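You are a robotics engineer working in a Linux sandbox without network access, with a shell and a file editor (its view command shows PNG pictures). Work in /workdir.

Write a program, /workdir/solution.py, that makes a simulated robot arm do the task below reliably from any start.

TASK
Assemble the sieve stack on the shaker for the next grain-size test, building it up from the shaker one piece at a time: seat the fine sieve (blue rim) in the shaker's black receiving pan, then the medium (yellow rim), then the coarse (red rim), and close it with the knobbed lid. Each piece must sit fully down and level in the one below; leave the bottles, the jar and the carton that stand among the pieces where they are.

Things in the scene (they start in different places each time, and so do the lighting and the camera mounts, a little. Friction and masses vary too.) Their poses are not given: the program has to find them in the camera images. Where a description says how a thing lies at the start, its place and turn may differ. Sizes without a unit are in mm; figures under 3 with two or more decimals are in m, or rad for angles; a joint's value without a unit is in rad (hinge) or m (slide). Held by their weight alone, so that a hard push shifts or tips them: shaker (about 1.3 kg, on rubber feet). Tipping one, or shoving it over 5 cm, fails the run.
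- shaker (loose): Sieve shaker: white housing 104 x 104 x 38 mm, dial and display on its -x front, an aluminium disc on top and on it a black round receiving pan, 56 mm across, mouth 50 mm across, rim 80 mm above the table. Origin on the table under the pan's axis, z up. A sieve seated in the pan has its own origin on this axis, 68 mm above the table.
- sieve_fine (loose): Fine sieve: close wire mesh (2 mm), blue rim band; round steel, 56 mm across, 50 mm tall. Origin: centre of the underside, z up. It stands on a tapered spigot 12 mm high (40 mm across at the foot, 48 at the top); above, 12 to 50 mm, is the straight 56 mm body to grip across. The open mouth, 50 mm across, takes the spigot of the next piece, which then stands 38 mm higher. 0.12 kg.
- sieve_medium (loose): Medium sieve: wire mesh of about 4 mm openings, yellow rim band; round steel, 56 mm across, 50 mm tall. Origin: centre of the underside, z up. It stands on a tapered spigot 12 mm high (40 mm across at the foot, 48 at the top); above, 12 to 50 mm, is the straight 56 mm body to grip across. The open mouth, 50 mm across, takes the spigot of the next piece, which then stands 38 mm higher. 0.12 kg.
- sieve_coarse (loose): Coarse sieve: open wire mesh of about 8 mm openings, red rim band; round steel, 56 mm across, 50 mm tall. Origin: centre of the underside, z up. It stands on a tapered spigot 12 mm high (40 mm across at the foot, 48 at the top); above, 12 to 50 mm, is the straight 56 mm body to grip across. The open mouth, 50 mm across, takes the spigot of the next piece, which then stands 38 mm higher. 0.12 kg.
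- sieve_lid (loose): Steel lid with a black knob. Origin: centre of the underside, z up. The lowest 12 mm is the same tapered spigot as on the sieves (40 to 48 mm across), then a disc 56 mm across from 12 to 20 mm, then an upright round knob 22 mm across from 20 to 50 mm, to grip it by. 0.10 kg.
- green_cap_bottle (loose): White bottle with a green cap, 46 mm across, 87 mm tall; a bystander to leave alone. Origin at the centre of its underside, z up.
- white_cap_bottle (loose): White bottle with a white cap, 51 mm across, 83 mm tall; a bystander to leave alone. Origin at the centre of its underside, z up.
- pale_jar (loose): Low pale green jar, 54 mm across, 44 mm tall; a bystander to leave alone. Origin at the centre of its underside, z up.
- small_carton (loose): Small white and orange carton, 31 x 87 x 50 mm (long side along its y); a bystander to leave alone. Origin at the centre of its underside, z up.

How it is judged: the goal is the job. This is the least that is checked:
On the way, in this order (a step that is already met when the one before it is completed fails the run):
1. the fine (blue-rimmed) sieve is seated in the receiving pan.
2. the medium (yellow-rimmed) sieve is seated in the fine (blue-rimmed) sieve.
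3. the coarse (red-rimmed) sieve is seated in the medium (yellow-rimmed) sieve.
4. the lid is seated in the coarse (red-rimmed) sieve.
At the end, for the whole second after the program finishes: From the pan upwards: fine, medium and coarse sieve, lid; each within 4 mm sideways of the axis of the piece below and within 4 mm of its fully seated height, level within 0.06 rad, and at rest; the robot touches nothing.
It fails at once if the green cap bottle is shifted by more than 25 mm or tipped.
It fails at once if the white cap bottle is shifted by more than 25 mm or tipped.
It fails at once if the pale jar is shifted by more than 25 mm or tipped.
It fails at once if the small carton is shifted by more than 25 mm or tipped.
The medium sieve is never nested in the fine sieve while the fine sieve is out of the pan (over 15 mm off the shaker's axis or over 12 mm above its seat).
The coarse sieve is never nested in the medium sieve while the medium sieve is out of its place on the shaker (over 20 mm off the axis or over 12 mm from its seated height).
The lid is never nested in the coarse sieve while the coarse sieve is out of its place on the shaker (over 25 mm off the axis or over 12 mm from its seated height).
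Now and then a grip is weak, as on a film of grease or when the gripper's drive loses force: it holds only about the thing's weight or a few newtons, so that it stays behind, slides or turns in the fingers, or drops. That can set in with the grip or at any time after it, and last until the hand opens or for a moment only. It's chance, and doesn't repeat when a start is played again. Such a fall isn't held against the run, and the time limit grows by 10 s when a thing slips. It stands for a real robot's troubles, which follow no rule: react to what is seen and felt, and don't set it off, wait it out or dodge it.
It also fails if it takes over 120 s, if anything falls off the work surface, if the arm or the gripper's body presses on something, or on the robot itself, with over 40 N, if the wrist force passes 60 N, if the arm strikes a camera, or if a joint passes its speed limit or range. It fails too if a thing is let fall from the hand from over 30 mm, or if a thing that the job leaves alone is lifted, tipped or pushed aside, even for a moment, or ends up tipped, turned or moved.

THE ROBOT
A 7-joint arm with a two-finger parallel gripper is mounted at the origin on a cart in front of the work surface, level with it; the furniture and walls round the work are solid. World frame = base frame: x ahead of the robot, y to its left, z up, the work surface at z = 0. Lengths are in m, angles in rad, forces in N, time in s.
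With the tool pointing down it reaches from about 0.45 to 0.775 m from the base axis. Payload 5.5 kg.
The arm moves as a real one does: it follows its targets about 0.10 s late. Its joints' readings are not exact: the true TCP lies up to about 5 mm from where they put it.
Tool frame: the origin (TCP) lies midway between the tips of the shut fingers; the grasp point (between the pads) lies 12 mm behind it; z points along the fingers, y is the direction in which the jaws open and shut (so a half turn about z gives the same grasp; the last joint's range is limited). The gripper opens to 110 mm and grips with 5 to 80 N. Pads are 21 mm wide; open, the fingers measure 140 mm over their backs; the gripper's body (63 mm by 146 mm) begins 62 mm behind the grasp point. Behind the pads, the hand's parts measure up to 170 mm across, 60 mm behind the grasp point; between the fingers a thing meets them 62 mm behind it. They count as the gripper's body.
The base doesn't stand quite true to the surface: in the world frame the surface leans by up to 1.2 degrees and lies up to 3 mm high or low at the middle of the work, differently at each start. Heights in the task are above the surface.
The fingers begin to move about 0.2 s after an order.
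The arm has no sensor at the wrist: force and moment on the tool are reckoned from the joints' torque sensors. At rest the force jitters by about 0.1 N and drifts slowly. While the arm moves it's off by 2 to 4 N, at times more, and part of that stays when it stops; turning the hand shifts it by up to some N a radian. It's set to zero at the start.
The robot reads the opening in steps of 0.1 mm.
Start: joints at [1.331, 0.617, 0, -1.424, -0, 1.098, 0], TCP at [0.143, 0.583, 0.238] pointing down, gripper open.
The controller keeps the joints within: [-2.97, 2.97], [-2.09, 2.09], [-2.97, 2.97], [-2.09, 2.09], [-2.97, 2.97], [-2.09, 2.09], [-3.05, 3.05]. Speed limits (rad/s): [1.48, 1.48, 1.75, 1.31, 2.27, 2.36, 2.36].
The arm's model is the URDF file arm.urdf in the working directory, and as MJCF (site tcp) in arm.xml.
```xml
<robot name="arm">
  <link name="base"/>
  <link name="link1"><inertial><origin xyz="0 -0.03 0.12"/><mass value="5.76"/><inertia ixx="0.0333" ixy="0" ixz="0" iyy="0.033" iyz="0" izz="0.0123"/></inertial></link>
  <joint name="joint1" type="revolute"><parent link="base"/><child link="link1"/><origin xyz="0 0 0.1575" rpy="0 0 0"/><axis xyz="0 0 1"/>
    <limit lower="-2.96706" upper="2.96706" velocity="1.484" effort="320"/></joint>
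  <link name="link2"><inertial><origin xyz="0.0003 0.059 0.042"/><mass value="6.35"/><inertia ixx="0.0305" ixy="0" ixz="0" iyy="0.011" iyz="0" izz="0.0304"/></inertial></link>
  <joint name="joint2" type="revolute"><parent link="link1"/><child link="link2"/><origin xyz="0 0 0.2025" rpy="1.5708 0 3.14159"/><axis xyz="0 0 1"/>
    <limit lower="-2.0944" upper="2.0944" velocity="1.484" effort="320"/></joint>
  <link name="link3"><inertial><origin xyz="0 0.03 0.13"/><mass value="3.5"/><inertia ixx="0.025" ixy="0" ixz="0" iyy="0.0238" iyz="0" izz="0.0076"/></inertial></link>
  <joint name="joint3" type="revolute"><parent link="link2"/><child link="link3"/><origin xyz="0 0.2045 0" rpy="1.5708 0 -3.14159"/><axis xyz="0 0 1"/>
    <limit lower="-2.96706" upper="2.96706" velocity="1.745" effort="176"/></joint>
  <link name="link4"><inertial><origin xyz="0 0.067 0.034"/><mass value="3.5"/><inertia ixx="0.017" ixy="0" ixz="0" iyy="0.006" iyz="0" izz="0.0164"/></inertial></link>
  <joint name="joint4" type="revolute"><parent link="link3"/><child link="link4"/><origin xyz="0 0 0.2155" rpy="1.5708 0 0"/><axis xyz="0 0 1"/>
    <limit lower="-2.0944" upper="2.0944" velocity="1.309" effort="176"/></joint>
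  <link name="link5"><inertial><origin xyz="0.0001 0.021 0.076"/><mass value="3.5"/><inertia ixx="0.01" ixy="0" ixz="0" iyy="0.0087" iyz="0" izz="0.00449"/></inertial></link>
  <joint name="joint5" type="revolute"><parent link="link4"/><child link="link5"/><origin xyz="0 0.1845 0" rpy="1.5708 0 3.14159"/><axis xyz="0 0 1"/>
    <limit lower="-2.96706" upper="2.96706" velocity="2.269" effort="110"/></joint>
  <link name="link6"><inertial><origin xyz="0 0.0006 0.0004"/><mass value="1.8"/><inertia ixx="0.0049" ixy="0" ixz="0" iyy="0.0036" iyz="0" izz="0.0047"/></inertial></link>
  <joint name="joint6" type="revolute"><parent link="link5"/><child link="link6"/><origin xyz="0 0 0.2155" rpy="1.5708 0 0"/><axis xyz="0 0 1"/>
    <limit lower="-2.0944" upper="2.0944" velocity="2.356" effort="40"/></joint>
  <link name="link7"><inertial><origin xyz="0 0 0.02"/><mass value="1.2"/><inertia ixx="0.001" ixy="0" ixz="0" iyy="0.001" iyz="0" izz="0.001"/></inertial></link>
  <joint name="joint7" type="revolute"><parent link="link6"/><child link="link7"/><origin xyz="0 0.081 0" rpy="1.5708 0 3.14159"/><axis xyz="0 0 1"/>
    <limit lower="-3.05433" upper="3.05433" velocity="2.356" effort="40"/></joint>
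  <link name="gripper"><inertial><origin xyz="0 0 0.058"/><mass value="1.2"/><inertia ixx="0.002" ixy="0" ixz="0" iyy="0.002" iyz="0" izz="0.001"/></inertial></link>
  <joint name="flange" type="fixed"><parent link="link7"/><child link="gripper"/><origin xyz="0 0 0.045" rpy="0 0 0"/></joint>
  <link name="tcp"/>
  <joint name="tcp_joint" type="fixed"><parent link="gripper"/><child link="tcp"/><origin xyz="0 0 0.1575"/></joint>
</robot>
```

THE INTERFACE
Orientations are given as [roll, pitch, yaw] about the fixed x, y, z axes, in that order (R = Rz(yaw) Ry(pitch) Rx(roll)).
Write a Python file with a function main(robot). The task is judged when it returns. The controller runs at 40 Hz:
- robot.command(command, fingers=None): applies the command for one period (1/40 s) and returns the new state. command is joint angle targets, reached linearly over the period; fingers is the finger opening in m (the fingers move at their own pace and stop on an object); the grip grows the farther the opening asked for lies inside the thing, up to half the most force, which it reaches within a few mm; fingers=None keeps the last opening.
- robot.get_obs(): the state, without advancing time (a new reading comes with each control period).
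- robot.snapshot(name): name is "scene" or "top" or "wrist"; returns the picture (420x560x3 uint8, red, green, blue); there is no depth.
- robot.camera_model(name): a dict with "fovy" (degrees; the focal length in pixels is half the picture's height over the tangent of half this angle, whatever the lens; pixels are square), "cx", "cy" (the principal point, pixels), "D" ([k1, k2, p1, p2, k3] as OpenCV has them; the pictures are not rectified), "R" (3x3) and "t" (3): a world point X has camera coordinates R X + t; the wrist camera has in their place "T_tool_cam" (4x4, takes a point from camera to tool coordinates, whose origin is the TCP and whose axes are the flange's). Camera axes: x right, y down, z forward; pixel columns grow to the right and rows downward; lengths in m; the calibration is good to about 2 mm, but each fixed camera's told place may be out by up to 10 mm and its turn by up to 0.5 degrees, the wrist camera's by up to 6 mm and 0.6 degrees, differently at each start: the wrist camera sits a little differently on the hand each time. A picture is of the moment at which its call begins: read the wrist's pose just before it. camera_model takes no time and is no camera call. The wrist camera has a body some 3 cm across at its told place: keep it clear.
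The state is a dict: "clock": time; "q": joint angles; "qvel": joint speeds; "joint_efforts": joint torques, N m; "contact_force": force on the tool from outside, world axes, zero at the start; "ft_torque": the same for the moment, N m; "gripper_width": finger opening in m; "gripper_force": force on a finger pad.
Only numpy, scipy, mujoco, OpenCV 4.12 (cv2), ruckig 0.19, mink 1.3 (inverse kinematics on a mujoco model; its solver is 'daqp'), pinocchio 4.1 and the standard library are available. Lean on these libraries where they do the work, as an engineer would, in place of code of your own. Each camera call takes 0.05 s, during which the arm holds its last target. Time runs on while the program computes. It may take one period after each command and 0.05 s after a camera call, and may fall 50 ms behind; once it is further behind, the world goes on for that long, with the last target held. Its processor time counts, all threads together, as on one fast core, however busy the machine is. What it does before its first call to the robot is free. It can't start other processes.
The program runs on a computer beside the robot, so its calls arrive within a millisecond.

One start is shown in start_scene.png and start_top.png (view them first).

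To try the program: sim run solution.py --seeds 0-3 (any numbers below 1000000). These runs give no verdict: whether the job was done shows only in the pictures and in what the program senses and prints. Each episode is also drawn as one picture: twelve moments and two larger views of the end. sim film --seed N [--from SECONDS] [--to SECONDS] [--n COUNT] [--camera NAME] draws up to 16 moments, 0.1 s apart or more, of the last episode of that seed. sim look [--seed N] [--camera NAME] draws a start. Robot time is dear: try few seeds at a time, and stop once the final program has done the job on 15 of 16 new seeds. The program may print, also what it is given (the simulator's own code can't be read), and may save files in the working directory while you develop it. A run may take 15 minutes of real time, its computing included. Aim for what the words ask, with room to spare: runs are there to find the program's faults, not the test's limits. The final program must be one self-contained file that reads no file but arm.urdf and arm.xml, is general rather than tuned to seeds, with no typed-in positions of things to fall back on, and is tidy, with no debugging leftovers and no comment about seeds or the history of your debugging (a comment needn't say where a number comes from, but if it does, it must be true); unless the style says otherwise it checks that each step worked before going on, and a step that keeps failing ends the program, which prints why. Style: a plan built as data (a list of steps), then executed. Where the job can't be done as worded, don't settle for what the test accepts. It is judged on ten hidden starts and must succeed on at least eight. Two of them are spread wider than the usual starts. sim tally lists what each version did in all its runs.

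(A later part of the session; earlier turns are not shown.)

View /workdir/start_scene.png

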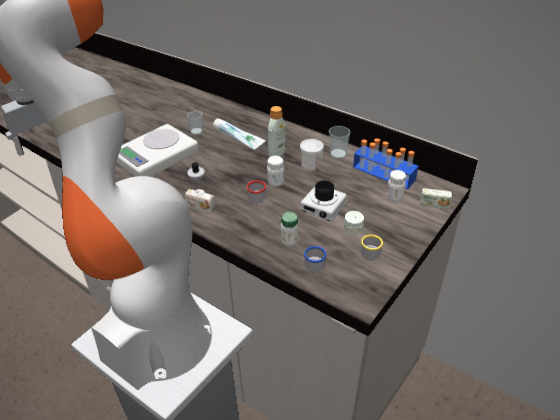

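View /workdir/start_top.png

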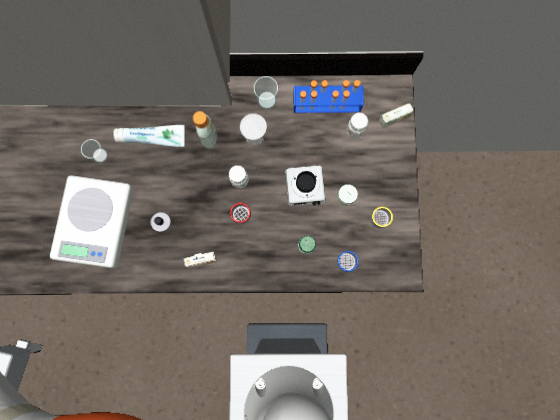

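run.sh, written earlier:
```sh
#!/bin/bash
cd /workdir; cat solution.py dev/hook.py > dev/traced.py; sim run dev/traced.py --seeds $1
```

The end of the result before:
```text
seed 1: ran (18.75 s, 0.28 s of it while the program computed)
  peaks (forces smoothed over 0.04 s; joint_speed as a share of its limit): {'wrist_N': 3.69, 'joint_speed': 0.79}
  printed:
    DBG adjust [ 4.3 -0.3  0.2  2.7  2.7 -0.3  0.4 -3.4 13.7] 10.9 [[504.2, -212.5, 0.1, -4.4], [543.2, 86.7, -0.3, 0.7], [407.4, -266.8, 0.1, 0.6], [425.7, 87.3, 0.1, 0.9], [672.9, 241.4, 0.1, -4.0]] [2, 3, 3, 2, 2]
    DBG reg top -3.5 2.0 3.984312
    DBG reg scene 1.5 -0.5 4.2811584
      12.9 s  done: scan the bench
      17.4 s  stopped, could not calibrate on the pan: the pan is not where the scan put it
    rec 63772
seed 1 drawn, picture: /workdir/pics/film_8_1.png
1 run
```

```bash
cd /workdir; python3 -c "
from dev.rp import *
r=load(63772);j=S.Assembler(Fake(r),kin)
j.survey();S.DEBUG=True
try:j.calibrate()
except Exception as e:print(e)
ims=[]
for n,o,im in r['snap'][14:]:
    im=cv2.remap(im,*j.wrist.maps,1);im2=im.copy();im2[S.colour_score(im,'black')>1]=(255,0,0);ims+=[im,im2]
montage(ims,2,1.3)"
```

View /workdir/dev/m.png

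```text
DBG adjust [ 4.3 -0.3  0.2  2.7  2.7 -0.3  0.4 -3.4 13.7] 10.9 [[504.2, -212.5, 0.1, -4.4], [543.2, 86.7, -0.3, 0.7], [407.4, -266.8, 0.1, 0.6], [425.7, 87.3, 0.1, 0.9], [672.9, 241.4, 0.1, -4.0]] [2, 3, 3, 2, 2]
DBG reg top -3.5 2.0 3.984312
DBG reg scene 1.5 -0.5 4.2811584
pan [ 504.8 -213.3   -5.6] 0.87 1.0
pan [ 505.2 -212.5   -4.4] 0.7 0.6875
the pan is not where the scan put it
```

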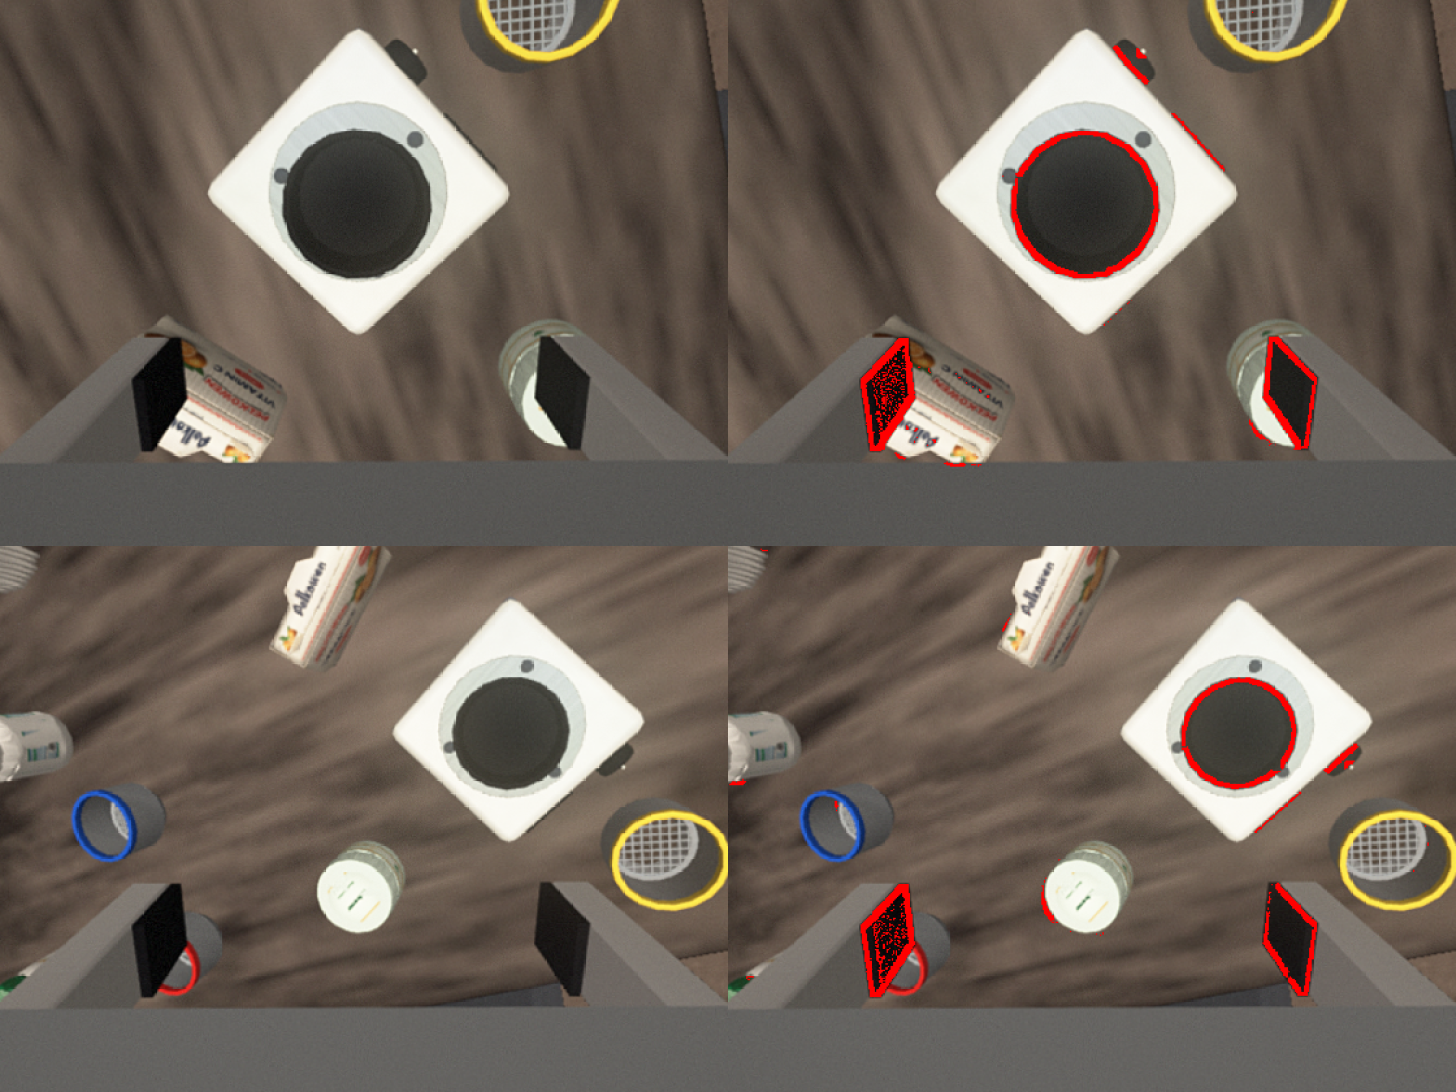

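```bash
cd /workdir; python3 - <<'E'
s=open('solution.py').read()
s=s.replace("np.ones((9, 9)))","np.ones((25, 25)))")
s=s.replace("reshape(len(PARTS), 4)","reshape(len(PARTS), 3)").replace(", parts[:, 3] / 0.003]","]")
s=s.replace("for part, (*origin, oversize) in zip","for part, origin in zip").replace("(error - oversize) /","(error - error.mean()) /")
s=s.replace("* 1000, 0, 0] for","* 1000, 0] for")
s=s.replace('''        for part, (x, y, z, oversize) in zip(PARTS, parts):
            self.place[part], self.oversize[part] = np.array([x, y, z]), oversize
''','''        self.place = dict(zip(PARTS, parts))
''')
s=s.replace("        self.oversize = {}    # how much too wide each part's outline looks\n","").replace("-self.oversize[part]","")
open('solution.py','w').write(s)
E
python3 -c "
from dev.rp import *
r=load(63772);j=S.Assembler(Fake(r),kin);S.DEBUG=True
j.survey()
try:j.calibrate()
except Exception as e:print(e)" | grep -E "pan|lid|DBG"; dev/run.sh 1
```

```text
pan [ 500.3 -212.3   -7.4] 5.66 0.6875
pan [ 499.9 -212.2   -3.9] 1.0 1.0
pan [ 509.6 -212.3   -3.6] 1.17 1.0
pan [424.8 219.2 -12.7] 1.31 0.5625
lid [ 504.7 -208.7   50.7] 0.69 0.375
lid [678.3 243.2  -4.3] 1.66 1.0
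lid [677.6 244.2  -4. ] 0.65 1.0
DBG adjust [ 4.1 -0.5  0.2  1.9  3.1 -0.2  0.5 -3.7 12.9] 9.0 [[504.2, -212.5, 0.1], [543.2, 86.7, -0.3], [407.5, -266.8, 0.0], [425.8, 87.2, 0.1], [672.9, 241.3, 0.1]] [2, 3, 3, 2, 2]
DBG reg top -3.5 2.0 3.9875393
DBG reg scene 1.5 -0.5 4.276642
pan [ 504.9 -213.5   -5.8] 0.82 1.0
pan [ 505.3 -212.5   -4. ] 0.92 1.0
seed 1: ran (19.82 s, 0.25 s of it while the program computed)
  peaks (forces smoothed over 0.04 s; joint_speed as a share of its limit): {'wrist_N': 3.7, 'joint_speed': 0.79}
  printed:
    DBG adjust [ 4.1 -0.5  0.2  1.9  3.1 -0.2  0.5 -3.7 12.9] 9.0 [[504.2, -212.5, 0.1], [543.2, 86.7, -0.3], [407.5, -266.8, 0.0], [425.8, 87.2, 0.1], [672.9, 241.3, 0.1]] [2, 3, 3, 2, 2]
    DBG reg top -3.5 2.0 3.9875393
    DBG reg scene 1.5 -0.5 4.276642
      12.9 s  done: scan the bench
      18.5 s  stopped, could not calibrate on the pan: the pan is not where the scan put it
    rec 63772
seed 1 drawn, picture: /workdir/pics/film_9_1.png
1 run
```

```bash
cd /workdir; python3 -c "
from dev.rp import *
r=load(63772);j=S.Assembler(Fake(r),kin)
j.survey();S.DEBUG=True
try:j.calibrate()
except Exception as e:print(e)
ims=[]
for n,o,im in r['snap'][16:]:
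    im=cv2.remap(im,*j.wrist.maps,1);im2=im.copy();im2[S.colour_score(im,'black')>1]=(255,0,0);ims+=[im,im2]
montage(ims,2,1.3)"
```

View /workdir/dev/m.png

```text
DBG adjust [ 4.1 -0.5  0.2  1.9  3.1 -0.2  0.5 -3.7 12.9] 9.0 [[504.2, -212.5, 0.1], [543.2, 86.7, -0.3], [407.5, -266.8, 0.0], [425.8, 87.2, 0.1], [672.9, 241.3, 0.1]] [2, 3, 3, 2, 2]
DBG reg top -3.5 2.0 3.9875393
DBG reg scene 1.5 -0.5 4.276642
pan [ 504.9 -213.5   -5.6] 1.01 1.0
pan [ 505.3 -212.5   -4. ] 0.87 1.0
pan [ 503.8 -213.2   -3.1] 3.55 1.0
the pan is not where the scan put it
```

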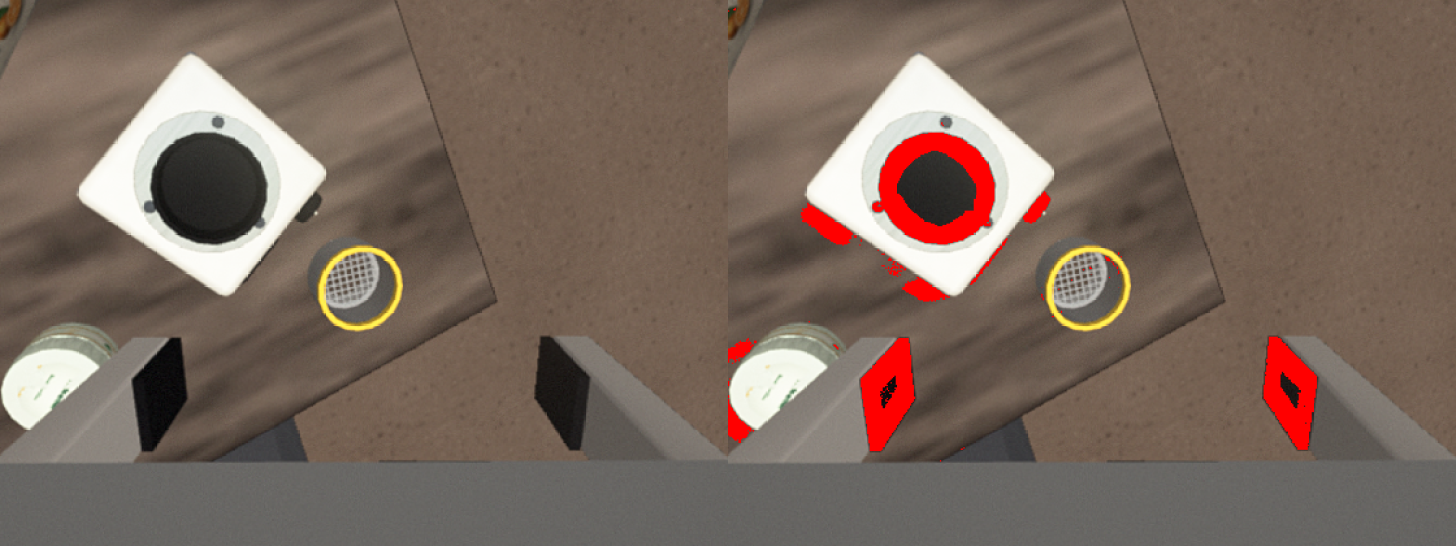

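```bash
cd /workdir; python3 - <<'E'
s=open('solution.py').read()
a=s.index("        contour = max(contours, key=len)"); b=s.index("def on_bright_metal")
s=s[:a]+'''        points = (max(contours, key=len)[:, 0] + 0.5) / 4 - 0.5 + (x - 2, y - 2)
        offsets = points - (x + w / 2, y + h / 2)
        outermost = np.argsort(-np.linalg.norm(offsets, axis=1))
        sectors = np.arctan2(*offsets[outermost].T) // (np.pi / 32)
        yield points[outermost[np.unique(sectors, return_index=True)[1]]]


'''+s[b:]
s=s.replace('''        window = np.s_[y - 2''','''        if colour != "black" and score[y + h // 2, x + w // 2] > 1:     # a rim is hollow
            continue
        window = np.s_[y - 2''').replace("on the convex outline of","on the outer outline of")
a=s.index("def fit_upright"); b=s.index("def bench_mask")
s=s[:a]+'''def robust_fit(errors, start, tolerance=0.0025):
    """Least squares that sheds stray outline points; returns the fit and which points it kept."""
    x, weights = np.array(start, float), 1.0
    for scale in (4 * tolerance, 2 * tolerance, tolerance, tolerance):
        x = least_squares(lambda v: errors(v) * weights, x, method="lm", max_nfev=25, xtol=1e-5).x
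        weights = 1 / (1 + (errors(x) / scale) ** 2)
    return x, np.abs(errors(x)) < tolerance


def fit_upright(view, rays, camera, part, z):
    """A Sighting of the part standing at height z, or None if this is not its outline."""
    radius, bottom, top = part.cylinder
    middle = z + (bottom + top) / 2
    hits = outline_offsets(rays, camera, (radius, middle, middle))
    centre = (hits.max(0) + hits.min(0)) / 2
    if not 0.7 < np.linalg.norm(hits - centre, axis=1).mean() / radius < 1.7:
        return None

    def camera_in_part(x):
        T = camera.copy()
        T[:3, 3] -= (x[0], x[1], z)
        return T

    x, kept = robust_fit(lambda x: outline_errors(rays, camera_in_part(x), part.cylinder) - x[2],
                         [*centre, 0.0])
    covered = coverage(outline_offsets(rays[kept], camera_in_part(x), part.cylinder))
    if DEBUG: print(part.name,(x*1000).round(1),kept.mean().round(2),covered)
    if kept.mean() < 0.7 or covered < 0.8 or abs(x[2]) > 0.012:
        return None
    return Sighting(view, rays[kept], np.array([*x[:2], z]), x[2])


'''+s[b:]
s=s.replace('''            rays = self.wrist.rays(pixels)
            fit = fit_upright(rays, camera, part, z)
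            if fit:
                yield Sighting(view, rays, *fit)''','''            sighting = fit_upright(view, self.wrist.rays(pixels), camera, part, z)
            if sighting:
                yield sighting''')
s=s.replace("(0.4 * white_nearby","(0.38 * white_nearby")
open('solution.py','w').write(s)
E
python3 -c "
from dev.rp import *
import time
r=load(63772);j=S.Assembler(Fake(r),kin);S.DEBUG=True;t=time.time()
j.survey();print(time.time()-t)
try:j.calibrate()
except Exception as e:print(e)
for k in range(3):
  d=pickle.load(open(f'dev/data/p2_{k}.pkl','rb'));j.arm.bench=np.eye(4);j.wrist.mount=j.told_mount;print()
  for p in S.PARTS:
    for q,T,im in d['views']: list(j.sight(S.View(cv2.remap(im,*j.wrist.maps,1),T),p))
" 
```

```text
pan [ 499.9 -212.2   -3.7] 1.0 1.0
pan [ 509.6 -212.3   -3.5] 0.95 1.0
pan [424.8 219.2 -13.1] 0.81 0.5625
pan [624.6 571.1 -18.8] 0.38 0.3125
fine sieve [539.4  83.6   1.3] 1.0 1.0
fine sieve [538.9  84.8   0.8] 1.0 1.0
fine sieve [549.2  88.6   1.4] 1.0 0.8125
fine sieve [548.7  89.2   1.4] 1.0 1.0
medium sieve [ 401.8 -267.6    2.1] 1.0 1.0
medium sieve [ 402.9 -264.9    2. ] 1.0 1.0
medium sieve [ 411.5 -266.9    1.8] 1.0 1.0
coarse sieve [423.6  81.8   0.7] 0.98 0.4375
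coarse sieve [422.   82.9   2.1] 1.0 1.0
coarse sieve [420.9  85.2   2. ] 1.0 1.0
lid [678.4 243.2  -4.2] 0.98 0.9375
lid [677.6 244.3  -3.9] 1.0 1.0
DBG adjust [ 4.5 -0.7  0.2  1.5  2.2 -0.7  0.6 -3.5 13. ] 8.3 [[504.2, -212.5, 0.1], [543.3, 86.8, -0.3], [407.6, -266.9, 0.0], [425.9, 87.2, 0.1], [672.8, 241.3, 0.1]] [2, 4, 3, 2, 2]
DBG reg top -3.0 2.0 3.9924936
DBG reg scene 1.5 -0.5 4.2805495
0.4751772880554199
pan [ 504.6 -213.4   -5.3] 0.94 1.0
pan [ 505.3 -212.7   -4. ] 0.94 1.0
pan [ 503.8 -213.6   -3.6] 0.92 1.0
list index out of range

pan [ 500.1 -214.2   -3.4] 0.97 1.0
pan [ 500.7 -214.2   -4.8] 0.82 0.8125
pan [ 509.3 -211.5   -3.3] 0.95 1.0
pan [513.1 474.3 -20.4] 0.36 0.3125
fine sieve [538.8  85.4   1.5] 1.0 1.0
fine sieve [538.8  85.6   0.8] 1.0 1.0
fine sieve [549.   89.    2.1] 0.95 0.875
fine sieve [549.1  88.3   1.4] 1.0 1.0
medium sieve [ 402.  -269.7    2.2] 1.0 1.0
medium sieve [ 402.2 -268.3    2.2] 1.0 1.0
coarse sieve [420.7  84.5   2.5] 1.0 1.0
coarse sieve [420.6  85.9   2. ] 1.0 1.0
coarse sieve [429.3  91.6   3.4] 0.91 0.8125
lid [666.7 240.4  -4.3] 1.0 1.0
lid [678.8 243.7  -2.8] 0.7 0.8125
lid [678.7 242.2  -4. ] 0.98 1.0
lid [679.  242.9  -3.6] 1.0 1.0

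pan [716.1 -26.7  -1.9] 0.81 0.875
pan [714.6 -29.4  -2.2] 1.0 1.0
pan [500.1 465.1 -15.4] 0.34 0.3125
fine sieve [613.4 368.4   3.4] 1.0 1.0
fine sieve [610.5 367.6   4.4] 1.0 1.0
fine sieve [609.6 363.1   3.8] 1.0 1.0
medium sieve [532.9  32.7   2.3] 1.0 1.0
medium sieve [534.2  35.    2.7] 1.0 1.0
medium sieve [533.6  29.6   1.4] 0.95 0.625
medium sieve [532.2  28.1   3. ] 1.0 1.0
medium sieve [531.   25.5   2.5] 1.0 1.0
coarse sieve [ 570.2 -317.2    0.6] 1.0 1.0
coarse sieve [ 571.9 -318.4    1. ] 1.0 1.0
coarse sieve [ 572.7 -327.5    1. ] 1.0 1.0
lid [747.1 -22.5  -1.7] 0.45 0.25
lid [411.5 -77.3  33.9] 0.76 0.5
lid [413.6 -54.6  36.8] 1.0 0.375
lid [ 436.1 -283.4   -2.9] 0.67 0.625
lid [ 438.  -282.7   -3.6] 1.0 1.0
lid [ 436.7 -291.4   -3.1] 0.98 1.0

pan [670.7 194.1 -10.3] 0.89 0.5
pan [615.3  97.9  -3.4] 1.0 1.0
pan [606.1  95.6  -2. ] 0.78 0.875
pan [605.8  93.7  -2.6] 1.0 1.0
pan [498.  462.4 -18.2] 0.39 0.375
fine sieve [ 390.9 -294.    -0.1] 0.96 0.75
fine sieve [ 391.  -297.1   -0.2] 1.0 1.0
medium sieve [536.9 323.    1.5] 1.0 1.0
medium sieve [536.9 324.9   2.3] 1.0 1.0
medium sieve [525.9 321.8   2.7] 0.98 0.8125
medium sieve [525.9 319.5   2.3] 1.0 1.0
coarse sieve [411.5 134.    1.1] 1.0 1.0
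coarse sieve [411.3 134.1   1.3] 1.0 1.0
lid [ 661.4 -234.9   -4.2] 1.0 1.0
lid [ 662.  -235.3   -4.4] 0.86 0.875
lid [ 653.5 -241.1   -4.6] 0.98 1.0
lid [ 653.4 -240.3   -3.3] 1.0 1.0
```

```bash
cd /workdir; dev/run.sh 1
```

```text
seed 1: ran (65.17 s, 0.44 s of it while the program computed)
  peaks (forces smoothed over 0.04 s; joint_speed as a share of its limit): {'wrist_N': 20.7, 'joint_speed': 0.79}
  printed:
    DBG adjust [ 4.5 -0.7  0.2  1.5  2.2 -0.7  0.6 -3.5 13. ] 8.3 [[504.2, -212.5, 0.1], [543.3, 86.8, -0.3], [407.6, -266.9, 0.0], [425.9, 87.2, 0.1], [672.8, 241.3, 0.1]] [2, 4, 3, 2, 2]
    DBG reg top -3.0 2.0 3.9924936
    DBG reg scene 1.5 -0.5 4.2805495
      12.9 s  done: scan the bench
    DBG adjust [ 4.   0.1 -2.   2.1  3.7  0.7  2.8 -1.1 20. ] 25.8 [[504.2, -213.0, 0.4], [542.9, 87.0, -0.3], [407.3, -266.6, 0.0], [425.5, 87.8, -0.2], [672.6, 241.4, 0.1]] [6, 4, 3, 2, 2]
      20.1 s  done: calibrate on the pan
    DBG heading 1.12 room 32.6
    DBG pick [ 1.2 -0.2  0. ] 0.58
      23.5 s  gripped 0.054487 39.99478442128748
    DBG heading 1.08 room 45.4
      28.6 s  touch True -0.4 [-0.7605334  -0.33252561  3.54707875]
    DBG seated [-0.3  0.1  0. ] -1.39
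      30.4 s  done: seat the fine sieve
    DBG heading 0.9 room 22.6
    DBG pick [ 0.6 -0.4  0. ] -0.13
      33.5 s  gripped 0.055208 39.9996187564102
    DBG heading 0.91 room 48.5
      38.1 s  touch True 0.1 [-2.5065316   0.98461257  7.34304065]
    DBG seated [-0.4 -0.2  0. ] -1.18
      39.8 s  done: seat the medium sieve
    DBG heading 0.9 room 55.9
    DBG pick [0.7 0.1 0. ] 0.51
      43.7 s  gripped 0.05459 39.99796390067786
    DBG heading 0.91 room 48.5
      49.1 s  touch True 0.0 [-0.33117611 -0.38575834  0.33072987]
    DBG seated [-0.4 -0.   0. ] -1.42
      50.8 s  done: seat the coarse sieve
    DBG heading 0.52 room 9.0
    DBG pick [ 1.8 -0.4  0. ] -5.63
      55.9 s  gripped 0.021218 40.000154972076416
    DBG heading 0.56 room 50.0
      62.0 s  touch True -0.4 [-4.47679845 -0.2938805   3.62722418]
    DBG seated [0.2 0.5 0. ] -6.03
      63.8 s  done: seat the lid
    rec 63772
seed 1 drawn, picture: /workdir/pics/film_10_1.png
1 run
```

```bash
cd /workdir; python3 -c "
from dev.rp import *
r=load(63772);snaps(r,18)
for o,(q,f) in zip(r['obs'],r['cmd']):
  if 22<o['clock']<24 or 26.8<o['clock']<29.3: print(round(o['clock'],3),(kin.forward(q)[2,3]*1e3).round(1),(kin.forward(o['q'])[2,3]*1e3).round(1),o['contact_force'].round(1),round(o['gripper_width']*1e3,1),round(o['gripper_force'],1))
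F=np.array([o['contact_force'] for o in r['obs']]);i=np.linalg.norm(F,axis=1).argmax();print(r['obs'][i]['clock'],F[i])
"
```

View /workdir/dev/m.png

View /workdir/pics/film_10_1.png

```text
22.025 77.0 92.3 [0.1 0.1 1. ] 72.9 0.0
22.05 73.4 88.3 [0.  0.2 0.6] 72.5 0.0
22.075 70.4 84.2 [ 0.8  0.5 -0.1] 72.3 0.0
22.1 68.4 80.2 [-0.2  0.8 -0.5] 72.2 0.0
22.125 67.2 76.5 [-0.2  0.1 -2. ] 72.1 0.0
22.15 66.7 73.4 [-0.3  0.4 -2.2] 72.1 0.0
22.175 66.5 71.0 [-0.4  0.6 -2.4] 72.0 0.0
22.2 66.5 69.2 [-0.6 -0.1 -2.3] 72.0 0.0
22.225 66.5 68.0 [-0.3 -0.  -1.6] 72.0 0.0
22.25 66.4 67.3 [-0.1 -0.  -0.7] 72.0 0.0
22.275 66.1 66.9 [ 0.1 -0.2  0.1] 72.0 0.0
22.3 65.5 66.6 [-0.1 -0.   0.5] 72.0 0.0
22.325 64.6 66.4 [-0.   0.1  0.7] 72.0 0.0
22.35 63.4 66.0 [-0.   0.1  1.5] 72.0 0.0
22.375 62.0 65.5 [-0.   0.   1.6] 72.0 0.0
22.4 60.5 64.7 [-0.2  0.2  1.6] 72.0 0.0
22.425 59.0 63.8 [-0.3  0.1  1.1] 72.0 0.0
22.45 57.5 62.6 [-0.5 -0.   0.9] 72.0 0.0
22.475 56.0 61.3 [0.1 0.2 0.8] 72.0 0.0
22.5 54.5 59.9 [-0.4  0.1  1.2] 72.0 0.0
22.525 53.0 58.4 [-0.5 -0.   1.5] 72.0 0.0
22.55 51.5 57.0 [-0.4  0.2  0.9] 72.0 0.0
22.575 50.0 55.5 [-0.5  0.8  1.1] 72.0 0.0
22.6 48.5 54.0 [-0.8  1.   1.1] 72.0 0.0
22.625 47.0 52.5 [-1.1  0.8  1.1] 72.0 0.0
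22.65 45.5 51.0 [-0.8  0.9  1.1] 72.0 0.0
22.675 44.0 49.5 [-0.8  1.1  1. ] 72.0 0.0
22.7 42.5 48.0 [-0.3  0.9  0.7] 72.0 0.0
22.725 41.0 46.5 [-0.1  1.1  0.8] 72.0 0.0
22.75 39.5 45.0 [0.2 0.9 0.6] 72.0 0.0
22.775 38.0 43.5 [0.5 0.7 1.2] 72.0 0.0
22.8 36.5 42.0 [0.1 0.9 1. ] 72.0 0.0
22.825 35.0 40.5 [0.4 0.4 1. ] 72.0 0.0
22.85 33.5 39.0 [0.3 0.6 0.8] 72.0 0.0
22.875 32.0 37.5 [0.4 1.1 1.3] 72.0 0.0
22.9 30.5 36.0 [0.6 1.  1.3] 72.0 0.0
22.925 29.2 34.5 [0.5 1.4 1.1] 72.0 0.0
22.95 28.1 33.0 [0.5 1.7 1.4] 72.0 0.0
22.975 27.3 31.6 [-0.   1.1  0.7] 72.0 0.0
23.0 26.8 30.3 [-0.7  1.2  0.7] 72.0 0.0
23.025 26.6 29.1 [-0.6  1.6  0.4] 72.0 0.0
23.05 26.5 28.2 [-0.8  1.9  0.4] 72.0 0.0
23.075 26.5 27.5 [-0.9  2.1  0.8] 72.0 0.0
23.1 26.5 27.1 [-0.7  2.   0.9] 72.0 0.0
23.125 26.5 26.8 [-0.7  1.7  1.1] 72.0 0.0
23.15 26.5 26.6 [-0.7  1.8  1.3] 72.0 0.0
23.175 26.5 26.6 [-0.6  1.8  1.4] 72.0 0.0
23.2 26.5 26.5 [-0.5  1.9  1.5] 72.0 0.0
23.225 26.5 26.5 [-0.4  1.8  1.5] 72.0 0.0
23.25 26.5 26.5 [-0.5  1.7  1.5] 72.0 0.0
23.275 26.5 26.5 [-0.5  1.8  1.5] 72.0 0.0
23.3 26.5 26.5 [-0.5  1.8  1.5] 72.0 0.0
23.325 26.5 26.5 [-0.6  1.7  1.5] 72.0 0.0
23.35 26.5 26.5 [-0.5  1.8  1.6] 72.0 0.0
23.375 26.5 26.5 [-0.5  1.7  1.6] 72.0 0.0
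23.4 26.5 26.5 [-0.5  1.7  1.5] 69.0 0.0
23.425 26.5 26.5 [-0.5  1.8  1.5] 62.9 0.0
23.45 26.5 26.5 [-0.5  1.8  1.6] 56.1 0.1
23.475 26.5 26.5 [-0.1  1.9  1.8] 54.5 40.0
23.5 26.5 26.5 [-0.5  1.8  1.8] 54.5 40.0
23.525 26.5 26.5 [-0.5  1.7  1.9] 54.5 40.0
23.55 26.5 26.5 [-0.4  1.8  1.9] 54.5 40.0
23.625 26.5 26.5 [-0.5  1.7  1.9] 54.5 40.0
23.65 26.6 26.5 [-0.6  1.7  1.7] 54.5 40.0
23.675 27.0 26.5 [-0.5  1.8  0.6] 54.5 40.0
23.7 27.8 26.6 [-0.5  1.8  0.1] 54.5 40.0
23.725 29.1 26.7 [-0.7  1.7 -0.5] 54.5 40.0
23.75 30.8 27.1 [-0.6  1.7 -0.8] 54.5 40.0
23.775 33.1 27.8 [-0.5  1.7 -1.3] 54.5 40.0
23.8 35.8 28.8 [-0.4  1.3 -1.9] 54.5 40.0
23.825 39.1 30.3 [ 0.3  0.8 -1.9] 54.5 40.0
23.85 42.8 32.3 [ 0.3  0.5 -2. ] 54.5 40.0
23.875 47.1 34.7 [-0.5  0.8 -2.8] 54.5 40.0
23.9 51.8 37.6 [-0.1  0.9 -3.3] 54.5 40.0
23.925 57.1 41.0 [ 0.   0.9 -3.4] 54.5 40.0
23.95 62.7 45.0 [ 0.2  1.3 -3.6] 54.5 40.0
23.975 68.7 49.4 [-0.1  1.6 -3.2] 54.5 40.0
26.825 111.8 112.3 [-0.3 -0.6 -0.5] 54.5 40.0
26.85 111.5 112.2 [-0.3 -0.6 -0.2] 54.5 40.0
26.875 111.3 112.0 [-0.3 -0.6 -0.4] 54.5 40.0
26.9 111.0 111.8 [-0.2 -0.5 -0.5] 54.5 40.0
26.925 110.8 111.6 [-0.2 -0.7 -0.6] 54.5 40.0
26.95 110.5 111.4 [-0.3 -0.6 -1. ] 54.5 40.0
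26.975 110.3 111.1 [-0.5 -0.5 -1. ] 54.5 40.0
27.0 110.0 110.9 [-0.3 -0.5 -1. ] 54.5 40.0
27.025 109.8 110.7 [-0.3 -0.4 -1. ] 54.5 40.0
27.05 109.5 110.4 [-0.4 -0.4 -0.8] 54.5 40.0
27.075 109.3 110.2 [-0.2 -0.5 -0.9] 54.5 40.0
27.1 109.0 109.9 [-0.2 -0.7 -0.9] 54.5 40.0
27.125 108.8 109.7 [-0.1 -0.8 -0.9] 54.5 40.0
27.15 108.5 109.4 [-0.2 -1.  -1. ] 54.5 40.0
27.175 108.3 109.2 [-0.2 -0.9 -0.9] 54.5 40.0
27.2 108.0 108.9 [-0.2 -0.9 -1. ] 54.5 40.0
27.225 107.8 108.7 [-0.2 -0.9 -1.2] 54.5 40.0
27.25 107.5 108.4 [-0.3 -0.8 -1.2] 54.5 40.0
27.275 107.3 108.2 [-0.1 -0.7 -1.4] 54.5 40.0
27.3 107.0 107.9 [-0.3 -0.8 -1.5] 54.5 40.0
27.325 106.8 107.7 [-0.2 -0.8 -1.3] 54.5 40.0
27.35 106.5 107.4 [-0.3 -0.7 -1. ] 54.5 40.0
27.375 106.3 107.1 [-0.3 -0.5 -1.5] 54.5 40.0
27.4 106.0 106.9 [-0.3 -0.4 -1.6] 54.5 40.0
27.425 105.8 106.7 [-0.2 -0.3 -1.3] 54.5 40.0
27.45 105.5 106.4 [-0.3 -0.5 -1.6] 54.5 40.0
27.475 105.3 106.2 [-0.4 -0.7 -1.5] 54.5 40.0
27.5 105.0 105.9 [-0.6 -0.7 -1.6] 54.5 40.0
27.525 104.8 105.7 [-0.7 -0.6 -1.5] 54.5 40.0
27.55 104.5 105.4 [-0.5 -0.7 -1.5] 54.5 40.0
27.575 104.3 105.2 [-0.5 -0.5 -1.4] 54.5 40.0
27.6 104.0 104.9 [-0.5 -0.6 -1.3] 54.5 40.0
27.625 103.8 104.6 [-0.5 -0.6 -1.3] 54.5 40.0
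27.65 103.5 104.4 [-0.6 -0.5 -1.4] 54.5 40.0
27.675 103.3 104.2 [-0.4 -0.7 -1.2] 54.5 40.0
27.7 103.0 103.9 [-0.3 -0.6 -1.1] 54.5 40.0
27.725 102.8 103.6 [-0.4 -0.4 -1.1] 54.5 40.0
27.75 102.5 103.4 [-0.6 -0.3 -0.9] 54.5 40.0
27.775 102.3 103.2 [-0.4 -0.4 -0.9] 54.5 40.0
27.8 102.0 102.9 [-0.4 -0.3 -0.9] 54.5 40.0
27.825 101.8 102.7 [-0.5 -0.3 -0.8] 54.5 40.0
27.85 101.5 102.4 [-0.4 -0.1 -1. ] 54.5 40.0
27.875 101.3 102.2 [-0.3 -0.  -1.1] 54.5 40.0
27.9 101.0 101.9 [-0.2 -0.1 -1.3] 54.5 40.0
27.925 100.8 101.7 [-0.4  0.1 -1.1] 54.5 40.0
27.95 100.5 101.4 [-0.4  0.1 -1.3] 54.5 40.0
27.975 100.3 101.2 [-0.4  0.2 -1. ] 54.5 40.0
28.0 100.0 100.9 [-0.3  0.1 -0.9] 54.5 40.0
28.025 99.8 100.7 [-0.2  0.  -1. ] 54.5 40.0
28.05 99.5 100.4 [ 0.  -0.1 -1. ] 54.5 40.0
28.075 99.3 100.1 [-0.  -0.1 -1. ] 54.5 40.0
28.1 99.0 99.9 [ 0.1  0.  -1. ] 54.5 40.0
28.125 98.8 99.6 [ 0.2 -0.1 -1.1] 54.5 40.0
28.15 98.5 99.4 [ 0.1  0.  -1. ] 54.5 40.0
28.175 98.3 99.2 [ 0.2 -0.  -1.2] 54.5 40.0
28.2 98.0 98.9 [ 0.3  0.1 -1.3] 54.5 40.0
28.225 97.8 98.7 [ 0.4 -0.1 -1.5] 54.5 40.0
28.25 97.5 98.4 [ 0.3 -0.1 -1.3] 54.5 40.0
28.275 97.3 98.1 [ 0.4 -0.2 -1.2] 54.5 40.0
28.3 97.0 97.9 [ 0.5  0.  -1.3] 54.5 40.0
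28.325 96.8 97.7 [ 0.5 -0.2 -1.4] 54.5 40.0
28.35 96.5 97.4 [ 0.6 -0.2 -1.2] 54.5 40.0
28.375 96.3 97.1 [ 0.6 -0.4 -1.3] 54.5 40.0
28.4 96.0 96.9 [ 0.8 -0.4 -1.3] 54.5 40.0
28.425 95.8 96.7 [ 0.4 -0.6 -1.2] 54.5 40.0
28.45 95.5 96.4 [ 0.4 -0.6 -1.1] 54.5 40.0
28.475 95.3 96.2 [ 0.5 -0.6 -1. ] 54.5 40.0
28.5 95.0 95.9 [-0.4 -1.2  3.5] 54.5 40.0
28.525 95.1 95.8 [-2.8  0.2 16.1] 54.5 40.0
28.55 95.4 95.7 [-4.3  0.9 21.5] 54.5 40.0
28.575 95.8 95.7 [-4.4  1.  21.3] 54.5 40.0
28.6 95.9 95.8 [-3.6  0.7 15.7] 54.5 40.0
28.625 95.9 95.8 [-1.6 -0.1  7.9] 54.5 40.0
28.65 95.9 95.9 [-0.8 -0.3  3.5] 54.5 40.0
28.675 95.9 95.9 [-0.3 -0.4  2.1] 54.5 40.0
28.75 95.9 95.9 [ 0.3 -0.6  1.1] 54.5 40.0
28.775 95.9 96.0 [ 0.2 -0.7  1. ] 54.5 40.0
28.8 95.9 96.0 [ 0.2 -0.6  1. ] 54.5 40.0
28.825 95.9 95.9 [ 0.3 -0.6  1. ] 54.5 40.0
28.85 95.9 96.0 [ 0.3 -0.6  0.9] 54.5 40.0
28.875 95.9 96.0 [ 0.3 -0.6  0.9] 54.5 40.0
28.9 95.9 96.0 [ 0.3 -0.5  0.9] 54.5 40.0
28.925 95.9 96.0 [ 0.3 -0.6  0.9] 54.5 40.0
28.95 95.9 96.0 [ 0.4 -0.5 -0.5] 57.5 0.0
28.975 95.9 95.9 [ 0.5 -0.5 -0.4] 63.0 0.0
29.0 95.9 95.9 [ 0.4 -0.5 -0.3] 66.7 0.0
29.025 95.9 95.9 [ 0.4 -0.4 -0.3] 68.9 0.0
29.05 95.9 95.9 [ 0.5 -0.5 -0.4] 70.1 0.0
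29.075 95.9 95.9 [ 0.4 -0.5 -0.3] 70.9 0.0
29.1 95.9 95.9 [ 0.4 -0.4 -0.4] 71.4 0.0
29.125 95.9 95.9 [ 0.5 -0.4 -0.3] 71.6 0.0
29.15 95.9 95.9 [ 0.5 -0.4 -0.4] 71.8 0.0
29.175 95.9 95.9 [ 0.4 -0.4 -0.2] 71.9 0.0
29.2 95.9 95.9 [ 0.5 -0.4 -0.2] 71.9 0.0
29.225 95.9 95.9 [ 0.4 -0.4 -0.3] 72.0 0.0
29.25 96.0 95.9 [ 0.5 -0.4 -0.3] 72.0 0.0
29.275 96.2 95.9 [ 0.5 -0.4 -0.3] 72.0 0.0
38.0 [-4.6779  2.5351 23.0039]
```

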